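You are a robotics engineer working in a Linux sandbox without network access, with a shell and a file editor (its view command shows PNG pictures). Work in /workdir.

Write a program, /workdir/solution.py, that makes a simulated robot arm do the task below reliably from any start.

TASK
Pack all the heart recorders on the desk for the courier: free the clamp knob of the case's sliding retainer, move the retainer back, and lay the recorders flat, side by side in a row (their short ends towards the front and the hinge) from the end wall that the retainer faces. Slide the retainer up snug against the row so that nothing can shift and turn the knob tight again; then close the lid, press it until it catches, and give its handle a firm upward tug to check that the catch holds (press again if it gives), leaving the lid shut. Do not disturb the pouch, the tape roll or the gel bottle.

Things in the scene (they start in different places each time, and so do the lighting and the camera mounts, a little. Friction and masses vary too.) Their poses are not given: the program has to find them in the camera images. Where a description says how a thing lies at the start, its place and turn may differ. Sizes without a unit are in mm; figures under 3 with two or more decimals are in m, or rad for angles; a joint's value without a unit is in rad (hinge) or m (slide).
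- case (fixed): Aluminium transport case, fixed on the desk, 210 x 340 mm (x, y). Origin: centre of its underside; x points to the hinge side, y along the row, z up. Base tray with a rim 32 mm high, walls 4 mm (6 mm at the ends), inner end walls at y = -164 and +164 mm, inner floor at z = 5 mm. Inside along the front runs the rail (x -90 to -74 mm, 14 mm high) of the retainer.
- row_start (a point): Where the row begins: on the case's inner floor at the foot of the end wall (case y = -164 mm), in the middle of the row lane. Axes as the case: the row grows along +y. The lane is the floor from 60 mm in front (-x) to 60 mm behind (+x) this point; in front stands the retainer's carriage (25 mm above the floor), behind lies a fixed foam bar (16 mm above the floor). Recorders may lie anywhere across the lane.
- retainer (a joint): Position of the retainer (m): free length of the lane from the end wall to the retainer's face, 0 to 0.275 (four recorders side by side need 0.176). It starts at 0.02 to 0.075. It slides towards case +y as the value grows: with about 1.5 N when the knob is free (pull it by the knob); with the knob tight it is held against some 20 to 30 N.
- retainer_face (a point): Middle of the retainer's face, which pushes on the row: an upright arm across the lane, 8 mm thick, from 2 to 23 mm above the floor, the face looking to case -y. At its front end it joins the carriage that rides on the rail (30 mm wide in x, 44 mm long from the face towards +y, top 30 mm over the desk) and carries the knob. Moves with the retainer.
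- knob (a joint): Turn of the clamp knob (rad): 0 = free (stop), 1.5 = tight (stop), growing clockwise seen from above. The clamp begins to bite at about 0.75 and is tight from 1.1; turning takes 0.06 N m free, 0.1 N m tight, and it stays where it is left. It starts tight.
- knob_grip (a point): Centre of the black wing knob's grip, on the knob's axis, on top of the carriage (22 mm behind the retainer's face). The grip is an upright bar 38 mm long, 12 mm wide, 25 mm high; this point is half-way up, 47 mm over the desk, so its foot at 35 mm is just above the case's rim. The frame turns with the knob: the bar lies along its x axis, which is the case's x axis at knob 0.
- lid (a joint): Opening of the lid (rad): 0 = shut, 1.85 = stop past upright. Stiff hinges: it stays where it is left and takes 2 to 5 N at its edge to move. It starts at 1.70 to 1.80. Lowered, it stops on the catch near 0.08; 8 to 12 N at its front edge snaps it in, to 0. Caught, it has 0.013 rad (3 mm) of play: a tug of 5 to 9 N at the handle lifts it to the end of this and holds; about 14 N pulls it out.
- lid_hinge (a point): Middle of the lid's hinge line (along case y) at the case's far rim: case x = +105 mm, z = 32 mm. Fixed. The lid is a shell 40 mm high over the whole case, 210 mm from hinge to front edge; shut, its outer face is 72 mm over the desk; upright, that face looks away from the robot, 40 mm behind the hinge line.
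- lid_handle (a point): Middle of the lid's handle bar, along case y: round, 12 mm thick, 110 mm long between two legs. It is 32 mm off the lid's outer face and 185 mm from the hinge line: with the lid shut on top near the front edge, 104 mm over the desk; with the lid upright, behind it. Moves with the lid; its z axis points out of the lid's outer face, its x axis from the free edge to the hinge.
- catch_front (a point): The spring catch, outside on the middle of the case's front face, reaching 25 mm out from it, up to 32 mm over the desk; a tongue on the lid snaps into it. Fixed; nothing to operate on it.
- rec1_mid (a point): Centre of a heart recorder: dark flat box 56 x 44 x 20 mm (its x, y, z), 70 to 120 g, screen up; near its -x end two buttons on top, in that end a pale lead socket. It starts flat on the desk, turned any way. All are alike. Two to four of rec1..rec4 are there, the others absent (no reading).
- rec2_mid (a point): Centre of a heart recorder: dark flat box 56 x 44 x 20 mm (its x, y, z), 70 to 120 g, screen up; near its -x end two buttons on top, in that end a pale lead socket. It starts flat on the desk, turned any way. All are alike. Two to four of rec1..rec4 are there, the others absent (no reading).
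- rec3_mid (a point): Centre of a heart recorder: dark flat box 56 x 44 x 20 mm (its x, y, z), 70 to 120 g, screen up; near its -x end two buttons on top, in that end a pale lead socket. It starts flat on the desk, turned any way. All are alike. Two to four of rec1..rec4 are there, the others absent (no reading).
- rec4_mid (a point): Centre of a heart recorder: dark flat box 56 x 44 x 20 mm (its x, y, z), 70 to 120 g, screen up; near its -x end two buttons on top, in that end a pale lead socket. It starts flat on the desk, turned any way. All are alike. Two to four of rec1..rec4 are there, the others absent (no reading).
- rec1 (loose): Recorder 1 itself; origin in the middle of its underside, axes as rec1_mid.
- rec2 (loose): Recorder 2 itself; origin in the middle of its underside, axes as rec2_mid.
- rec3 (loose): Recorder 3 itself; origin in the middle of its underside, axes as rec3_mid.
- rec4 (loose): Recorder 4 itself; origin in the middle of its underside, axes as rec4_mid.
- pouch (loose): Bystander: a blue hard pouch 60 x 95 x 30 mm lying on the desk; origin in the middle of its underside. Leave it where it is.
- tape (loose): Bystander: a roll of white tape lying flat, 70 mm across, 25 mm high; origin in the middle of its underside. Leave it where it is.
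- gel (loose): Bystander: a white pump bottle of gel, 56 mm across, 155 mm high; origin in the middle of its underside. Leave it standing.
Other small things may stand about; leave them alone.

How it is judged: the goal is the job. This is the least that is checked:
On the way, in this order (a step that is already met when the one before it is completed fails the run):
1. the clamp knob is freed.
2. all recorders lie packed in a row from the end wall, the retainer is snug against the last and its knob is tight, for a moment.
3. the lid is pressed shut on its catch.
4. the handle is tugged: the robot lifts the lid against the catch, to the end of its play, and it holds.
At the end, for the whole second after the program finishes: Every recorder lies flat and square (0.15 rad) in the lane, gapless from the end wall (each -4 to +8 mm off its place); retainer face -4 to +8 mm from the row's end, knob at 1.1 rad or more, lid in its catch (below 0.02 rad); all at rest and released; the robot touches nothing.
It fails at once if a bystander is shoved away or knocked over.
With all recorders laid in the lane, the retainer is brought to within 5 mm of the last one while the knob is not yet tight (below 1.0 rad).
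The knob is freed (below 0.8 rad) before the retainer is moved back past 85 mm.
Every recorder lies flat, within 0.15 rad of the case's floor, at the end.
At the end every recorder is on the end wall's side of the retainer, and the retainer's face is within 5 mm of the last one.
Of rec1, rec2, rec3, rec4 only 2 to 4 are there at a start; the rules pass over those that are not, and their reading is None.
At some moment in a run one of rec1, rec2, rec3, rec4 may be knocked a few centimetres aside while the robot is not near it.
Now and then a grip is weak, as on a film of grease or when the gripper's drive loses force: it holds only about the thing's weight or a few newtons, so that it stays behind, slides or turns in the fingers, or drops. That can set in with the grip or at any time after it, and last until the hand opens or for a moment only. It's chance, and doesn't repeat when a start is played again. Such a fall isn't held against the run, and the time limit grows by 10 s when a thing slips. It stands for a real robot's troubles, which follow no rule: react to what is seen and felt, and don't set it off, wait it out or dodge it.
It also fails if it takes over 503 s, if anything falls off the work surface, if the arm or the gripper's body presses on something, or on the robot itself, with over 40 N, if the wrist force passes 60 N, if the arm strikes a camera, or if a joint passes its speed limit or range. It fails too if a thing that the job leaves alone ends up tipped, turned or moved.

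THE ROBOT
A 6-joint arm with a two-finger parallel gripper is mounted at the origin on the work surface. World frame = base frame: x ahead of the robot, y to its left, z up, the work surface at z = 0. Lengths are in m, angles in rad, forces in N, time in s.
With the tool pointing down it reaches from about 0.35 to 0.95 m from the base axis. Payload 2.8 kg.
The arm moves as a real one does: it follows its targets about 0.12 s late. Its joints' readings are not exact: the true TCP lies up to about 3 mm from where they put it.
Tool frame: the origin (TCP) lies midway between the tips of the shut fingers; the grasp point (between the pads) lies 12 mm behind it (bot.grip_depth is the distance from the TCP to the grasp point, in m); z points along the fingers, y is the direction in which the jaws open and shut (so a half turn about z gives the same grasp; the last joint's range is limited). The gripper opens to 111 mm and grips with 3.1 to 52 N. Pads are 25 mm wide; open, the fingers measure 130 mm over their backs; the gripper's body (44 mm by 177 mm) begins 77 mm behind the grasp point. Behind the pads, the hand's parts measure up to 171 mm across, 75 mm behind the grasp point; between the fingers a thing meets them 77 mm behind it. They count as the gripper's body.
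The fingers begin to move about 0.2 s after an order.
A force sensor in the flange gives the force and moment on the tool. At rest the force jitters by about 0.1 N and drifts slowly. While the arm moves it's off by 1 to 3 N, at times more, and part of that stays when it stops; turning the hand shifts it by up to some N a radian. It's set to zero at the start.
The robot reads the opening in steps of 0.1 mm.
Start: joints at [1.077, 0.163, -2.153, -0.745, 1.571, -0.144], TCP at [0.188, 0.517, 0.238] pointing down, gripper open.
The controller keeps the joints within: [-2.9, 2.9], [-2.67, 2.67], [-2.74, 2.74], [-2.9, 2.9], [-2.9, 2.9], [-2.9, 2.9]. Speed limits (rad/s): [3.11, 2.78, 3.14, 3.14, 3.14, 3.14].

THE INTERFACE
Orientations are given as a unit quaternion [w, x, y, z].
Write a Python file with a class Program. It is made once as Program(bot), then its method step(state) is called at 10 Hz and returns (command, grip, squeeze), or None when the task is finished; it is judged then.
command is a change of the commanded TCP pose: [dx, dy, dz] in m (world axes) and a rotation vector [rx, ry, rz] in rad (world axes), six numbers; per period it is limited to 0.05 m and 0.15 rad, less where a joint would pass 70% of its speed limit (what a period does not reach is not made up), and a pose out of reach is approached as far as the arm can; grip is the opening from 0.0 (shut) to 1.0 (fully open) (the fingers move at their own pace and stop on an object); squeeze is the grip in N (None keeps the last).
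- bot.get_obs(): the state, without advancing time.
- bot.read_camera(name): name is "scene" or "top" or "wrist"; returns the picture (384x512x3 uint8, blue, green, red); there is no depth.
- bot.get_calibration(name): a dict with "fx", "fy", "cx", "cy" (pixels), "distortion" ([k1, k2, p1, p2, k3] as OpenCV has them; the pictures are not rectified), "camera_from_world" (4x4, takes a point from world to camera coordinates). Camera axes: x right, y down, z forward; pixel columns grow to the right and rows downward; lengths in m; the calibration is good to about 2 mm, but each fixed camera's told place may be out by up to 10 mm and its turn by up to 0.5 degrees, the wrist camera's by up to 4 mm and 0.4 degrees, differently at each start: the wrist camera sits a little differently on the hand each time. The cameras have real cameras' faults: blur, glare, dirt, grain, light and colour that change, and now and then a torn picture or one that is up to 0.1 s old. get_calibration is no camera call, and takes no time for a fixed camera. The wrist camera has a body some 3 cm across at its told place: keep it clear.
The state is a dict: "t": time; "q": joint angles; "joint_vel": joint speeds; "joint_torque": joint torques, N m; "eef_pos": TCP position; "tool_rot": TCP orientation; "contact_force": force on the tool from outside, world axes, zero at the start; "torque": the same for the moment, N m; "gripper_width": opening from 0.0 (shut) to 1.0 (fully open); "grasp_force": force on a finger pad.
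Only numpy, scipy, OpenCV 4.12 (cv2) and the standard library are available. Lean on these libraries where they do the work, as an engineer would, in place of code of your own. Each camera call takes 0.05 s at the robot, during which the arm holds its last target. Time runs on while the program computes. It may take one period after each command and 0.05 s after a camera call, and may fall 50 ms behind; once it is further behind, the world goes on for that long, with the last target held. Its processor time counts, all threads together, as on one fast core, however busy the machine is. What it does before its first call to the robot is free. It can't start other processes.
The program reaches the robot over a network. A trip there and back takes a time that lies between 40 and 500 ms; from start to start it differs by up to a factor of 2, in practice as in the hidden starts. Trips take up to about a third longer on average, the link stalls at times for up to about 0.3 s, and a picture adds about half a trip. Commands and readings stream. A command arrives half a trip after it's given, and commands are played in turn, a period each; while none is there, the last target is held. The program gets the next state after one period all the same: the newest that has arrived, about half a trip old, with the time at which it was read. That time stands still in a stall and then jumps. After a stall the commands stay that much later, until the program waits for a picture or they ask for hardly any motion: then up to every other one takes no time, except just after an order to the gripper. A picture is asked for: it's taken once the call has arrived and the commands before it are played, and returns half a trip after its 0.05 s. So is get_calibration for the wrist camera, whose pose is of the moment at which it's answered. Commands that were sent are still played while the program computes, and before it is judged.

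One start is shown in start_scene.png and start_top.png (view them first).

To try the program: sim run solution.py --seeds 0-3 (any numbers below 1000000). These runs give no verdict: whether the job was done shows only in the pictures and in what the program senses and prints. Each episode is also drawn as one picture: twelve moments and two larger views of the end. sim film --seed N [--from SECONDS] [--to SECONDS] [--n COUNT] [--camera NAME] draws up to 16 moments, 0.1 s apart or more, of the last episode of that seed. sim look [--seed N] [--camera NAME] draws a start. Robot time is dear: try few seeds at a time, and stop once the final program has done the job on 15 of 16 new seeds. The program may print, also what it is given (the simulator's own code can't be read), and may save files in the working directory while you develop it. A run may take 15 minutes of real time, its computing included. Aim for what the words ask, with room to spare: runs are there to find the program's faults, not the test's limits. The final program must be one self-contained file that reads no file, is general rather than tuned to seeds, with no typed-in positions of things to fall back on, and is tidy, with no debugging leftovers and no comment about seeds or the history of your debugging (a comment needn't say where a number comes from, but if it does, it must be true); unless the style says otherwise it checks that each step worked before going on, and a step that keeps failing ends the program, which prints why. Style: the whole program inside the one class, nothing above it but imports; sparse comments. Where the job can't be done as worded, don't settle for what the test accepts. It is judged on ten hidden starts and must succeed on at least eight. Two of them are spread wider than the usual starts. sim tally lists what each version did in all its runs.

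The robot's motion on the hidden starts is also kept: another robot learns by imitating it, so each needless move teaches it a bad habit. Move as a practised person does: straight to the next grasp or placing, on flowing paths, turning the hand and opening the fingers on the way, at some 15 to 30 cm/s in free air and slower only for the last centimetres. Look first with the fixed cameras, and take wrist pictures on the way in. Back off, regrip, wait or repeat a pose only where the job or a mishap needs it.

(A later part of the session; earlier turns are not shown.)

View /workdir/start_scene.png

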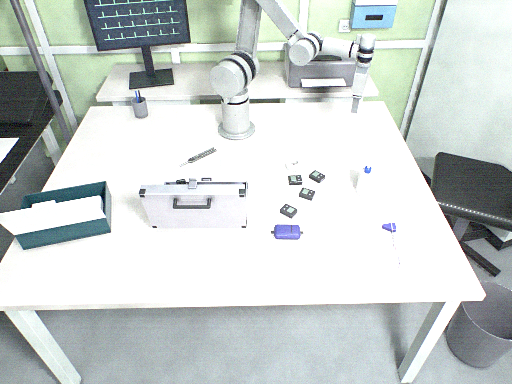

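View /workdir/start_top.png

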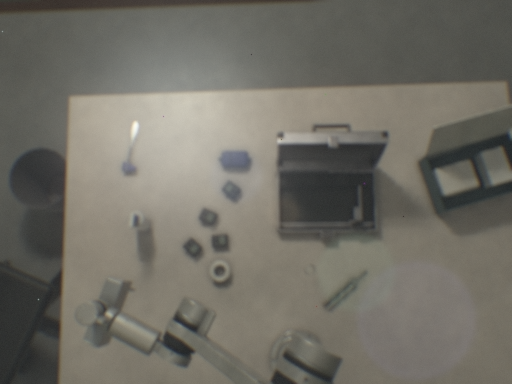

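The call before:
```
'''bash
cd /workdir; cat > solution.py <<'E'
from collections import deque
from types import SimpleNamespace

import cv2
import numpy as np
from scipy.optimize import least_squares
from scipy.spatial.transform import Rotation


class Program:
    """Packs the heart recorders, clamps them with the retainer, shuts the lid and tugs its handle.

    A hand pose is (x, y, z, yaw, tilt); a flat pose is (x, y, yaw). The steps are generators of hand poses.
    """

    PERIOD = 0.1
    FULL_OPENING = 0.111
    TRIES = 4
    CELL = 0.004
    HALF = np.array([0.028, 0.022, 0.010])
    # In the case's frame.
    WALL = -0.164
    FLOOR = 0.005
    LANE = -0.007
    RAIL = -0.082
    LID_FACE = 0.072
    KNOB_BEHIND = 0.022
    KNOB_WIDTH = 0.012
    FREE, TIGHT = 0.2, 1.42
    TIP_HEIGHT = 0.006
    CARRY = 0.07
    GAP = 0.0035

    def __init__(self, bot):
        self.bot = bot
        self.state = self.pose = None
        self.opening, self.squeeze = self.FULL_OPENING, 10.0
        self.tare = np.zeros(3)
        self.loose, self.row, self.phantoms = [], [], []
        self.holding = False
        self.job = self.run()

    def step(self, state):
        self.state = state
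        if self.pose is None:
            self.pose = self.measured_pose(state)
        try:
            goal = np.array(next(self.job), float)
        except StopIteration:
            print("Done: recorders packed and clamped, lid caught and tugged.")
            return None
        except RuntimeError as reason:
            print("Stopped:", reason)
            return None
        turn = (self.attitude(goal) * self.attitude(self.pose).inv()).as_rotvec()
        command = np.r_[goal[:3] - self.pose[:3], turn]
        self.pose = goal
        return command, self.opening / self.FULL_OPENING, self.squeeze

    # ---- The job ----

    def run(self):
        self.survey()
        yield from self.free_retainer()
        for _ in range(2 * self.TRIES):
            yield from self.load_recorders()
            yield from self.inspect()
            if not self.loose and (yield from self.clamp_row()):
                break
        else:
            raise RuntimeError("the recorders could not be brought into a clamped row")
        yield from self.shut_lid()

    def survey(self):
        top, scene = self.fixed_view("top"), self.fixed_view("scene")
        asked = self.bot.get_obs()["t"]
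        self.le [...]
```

```text
0 True [ 0.507 -0.189 -0.125] 0.062 [0.388 0.608] [0.336 0.312] [0.664  0.252  0.2618] 0.93 [0.0, 0.0, 0.0] (-12 5 -0.00) (-8 -1 0.09) (-33 42 -1.50 P)
1 True [ 0.484 -0.168  0.11 ] 0.036 [0.532 0.528] [0.344 0.292] [0.704 0.244 0.   ] 0.87 [0.0, 0.0, 7.8] (3 -9 -0.04) (4 -12 0.12)
2 True [ 0.506 -0.189 -0.095] 0.052 [0.436 0.608] [0.316 0.344] [0.688 0.208 0.   ] 0.89 [0.0, 0.0] (-10 2 -0.06)
3 True [ 0.477 -0.231  0.   ] 0.024 [0.46  0.544] [0.332 0.32 ] [0.72   0.208  2.8798] 0.80 [0.0, 0.0] (3 18 0.12)
4 True [ 0.53  -0.057 -0.115] 0.056 [0.392 0.564] [0.344 0.272] [0.652 0.224 0.   ] 0.91 [0.0, 0.0, 0.0] (0 2 0.12) (7 0 -0.03)
5 True [ 0.526 -0.081 -0.065] 0.022 [0.428 0.528] [0.288 0.288] [0.652 0.196 0.   ] 0.92 [0.0, 0.0, 0.0] (-4 9 0.06)
6 True [ 0.497 -0.198 -0.035] 0.076 [0.472 0.572] [0.456 0.348] [0.688 0.24  0.   ] 0.84 [0.0, 0.0]
7 True [ 0.506 -0.174 -0.05 ] 0.036 [0.464 0.552] [0.292 0.304] [0.712 0.24  0.   ] 0.96 [0.0, 0.0, 0.0, 0.0] (3 6 0.14) (3 2 0.10) (-18 14 -1.27 P)
8 True [ 0.507 -0.162  0.06 ] 0.070 [0.488 0.528] [0.3   0.292] [0.688  0.268  0.2618] 0.89 [0.0, 0.0, 0.0] (-20 20 -1.29 P)
9 True [ 0.52  -0.144  0.05 ] 0.056 [0.38 0.58] [0.36  0.352] [0.692 0.244 0.   ] 0.92 [0.0, 0.0, 0.0] (-13 2 0.06)
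10 True [ 0.474 -0.237 -0.095] 0.050 [0.392 0.572] [0.356 0.304] [0.716  0.248  2.8798] 0.82 [0.0, 0.0, 0.0] (-3 1 -0.01)
11 True [ 0.466 -0.213 -0.115] 0.030 [0.432 0.572] [0.312 0.228] [0.7    0.268  2.8798] 0.88 [0.0, 0.0, 0.0, 0.0] (12 -3 -0.14)
12 True [ 0.517 -0.066 -0.065] 0.040 [0.48 0.56] [0.376 0.34 ] [0.656  0.22   0.2618] 0.92 [0.0, 0.0, 2.0] (-25 14 0.13 P) (-3 -12 0.11)
13 True [ 0.533 -0.111 -0.065] 0.020 [0.436 0.608] [0.368 0.336] [0.7    0.304  2.8798] 0.86 [0.0, 0.0, 0.0] (-24 9 0.09) (-22 7 0.01)
14 True [ 0.507 -0.222  0.11 ] 0.056 [0.424 0.58 ] [0.34  0.336] [0.72  0.232 0.   ] 0.97 [0.0, 0.0]
15 True [ 0.497 -0.18  -0.085] 0.052 [0.436 0.548] [0.356 0.252] [0.736 0.196 0.   ] 0.86 [0.0, 0.0, 0.0] (1 -11 0.05)
16 True [ 0.484 -0.222 -0.035] 0.054 [0.532 0.604] [0.324 0.276] [0.644  0.228  2.8798] 0.85 [0.0, 0.0]
17 True [ 0.506 -0.129 -0.035] 0.032 [0.48  0.588] [0.32 0.36] [0.672 0.192 0.   ] 0.93 [0.0, 0.0, 0.0] (11 -9 0.04)
18 True [ 0.48  -0.198 -0.115] 0.076 [0.5   0.592] [0.308 0.264] [0.736  0.2    2.8798] 0.83 [0.0, 0.0]
19 True [ 0.51  -0.147 -0.1  ] 0.038 [0.436 0.544] [0.304 0.32 ] [0.644 0.22  0.   ] 0.79 [0.0, 0.0] (-8 -14 -0.12)
20 True [ 0.513 -0.12   0.   ] 0.042 [0.52 0.56] [0.288 0.216] [0.624  0.3    0.2618] 0.81 [0.0, 0.0, 0.0]
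21 True [ 0.503 -0.189 -0.1  ] 0.056 [0.444 0.588] [0.336 0.36 ] [0.724  0.2    0.2618] 0.78 [0.0, 0.0, 0.0, 0.0] (-7 -11 -0.00)
22 True [ 0.49  -0.195  0.03 ] 0.044 [0.456 0.564] [0.2  0.24] [0.664 0.248 0.   ] 0.79 [0.0, 0.0, 0.0, 0.0] (1 6 0.01) (-7 20 -0.04)
23 True [ 0.513 -0.165 -0.08 ] 0.058 [0.464 0.548] [0.332 0.324] [0.684  0.208  0.2618] 0.81 [0.0, 0.0] (-28 34 0.09 P)
24 True [ 0.483 -0.198  0.   ] 0.050 [0.492 0.528] [0.3   0.268] [0.616 0.236 0.   ] 0.86 [0.0, 0.0, 0.0, 0.0] (3 -2 0.13)
25 True [ 0.504 -0.141  0.015] 0.022 [0.428 0.524] [0.272 0.256] [0.66   0.208  2.8798] 0.88 [0.0, 0.0, 0.0, 0.0] (17 7 0.03) (10 6 -0.02)
26 True [ 0.507 -0.12   0.035] 0.066 [0.5   0.588] [0.292 0.284] [0.684  0.236  2.8798] 0.90 [0.0, 0.0, 7.8, 0.0] (-3 11 0.06) (9 -6 -0.01) (6 -6 -0.10)
27 True [ 0.519 -0.21  -0.035] 0.068 [0.464 0.52 ] [0.34  0.328] [0.72   0.368  2.8798] 0.92 [0.0, 0.0] (2 9 0.18)
28 True [ 0.53  -0.066 -0.085] 0.022 [0.448 0.588] [0.32  0.276] [0.672  0.232  0.2618] 0.92 [0.0, 0.0, 0.0]
29 True [ 0.509 -0.102 -0.035] 0.028 [0.488 0.52 ] [0.304 0.32 ] [0.664 0.232 0.   ] 1.01 [0.0, 0.0] (-12 23 1.27 P)
```

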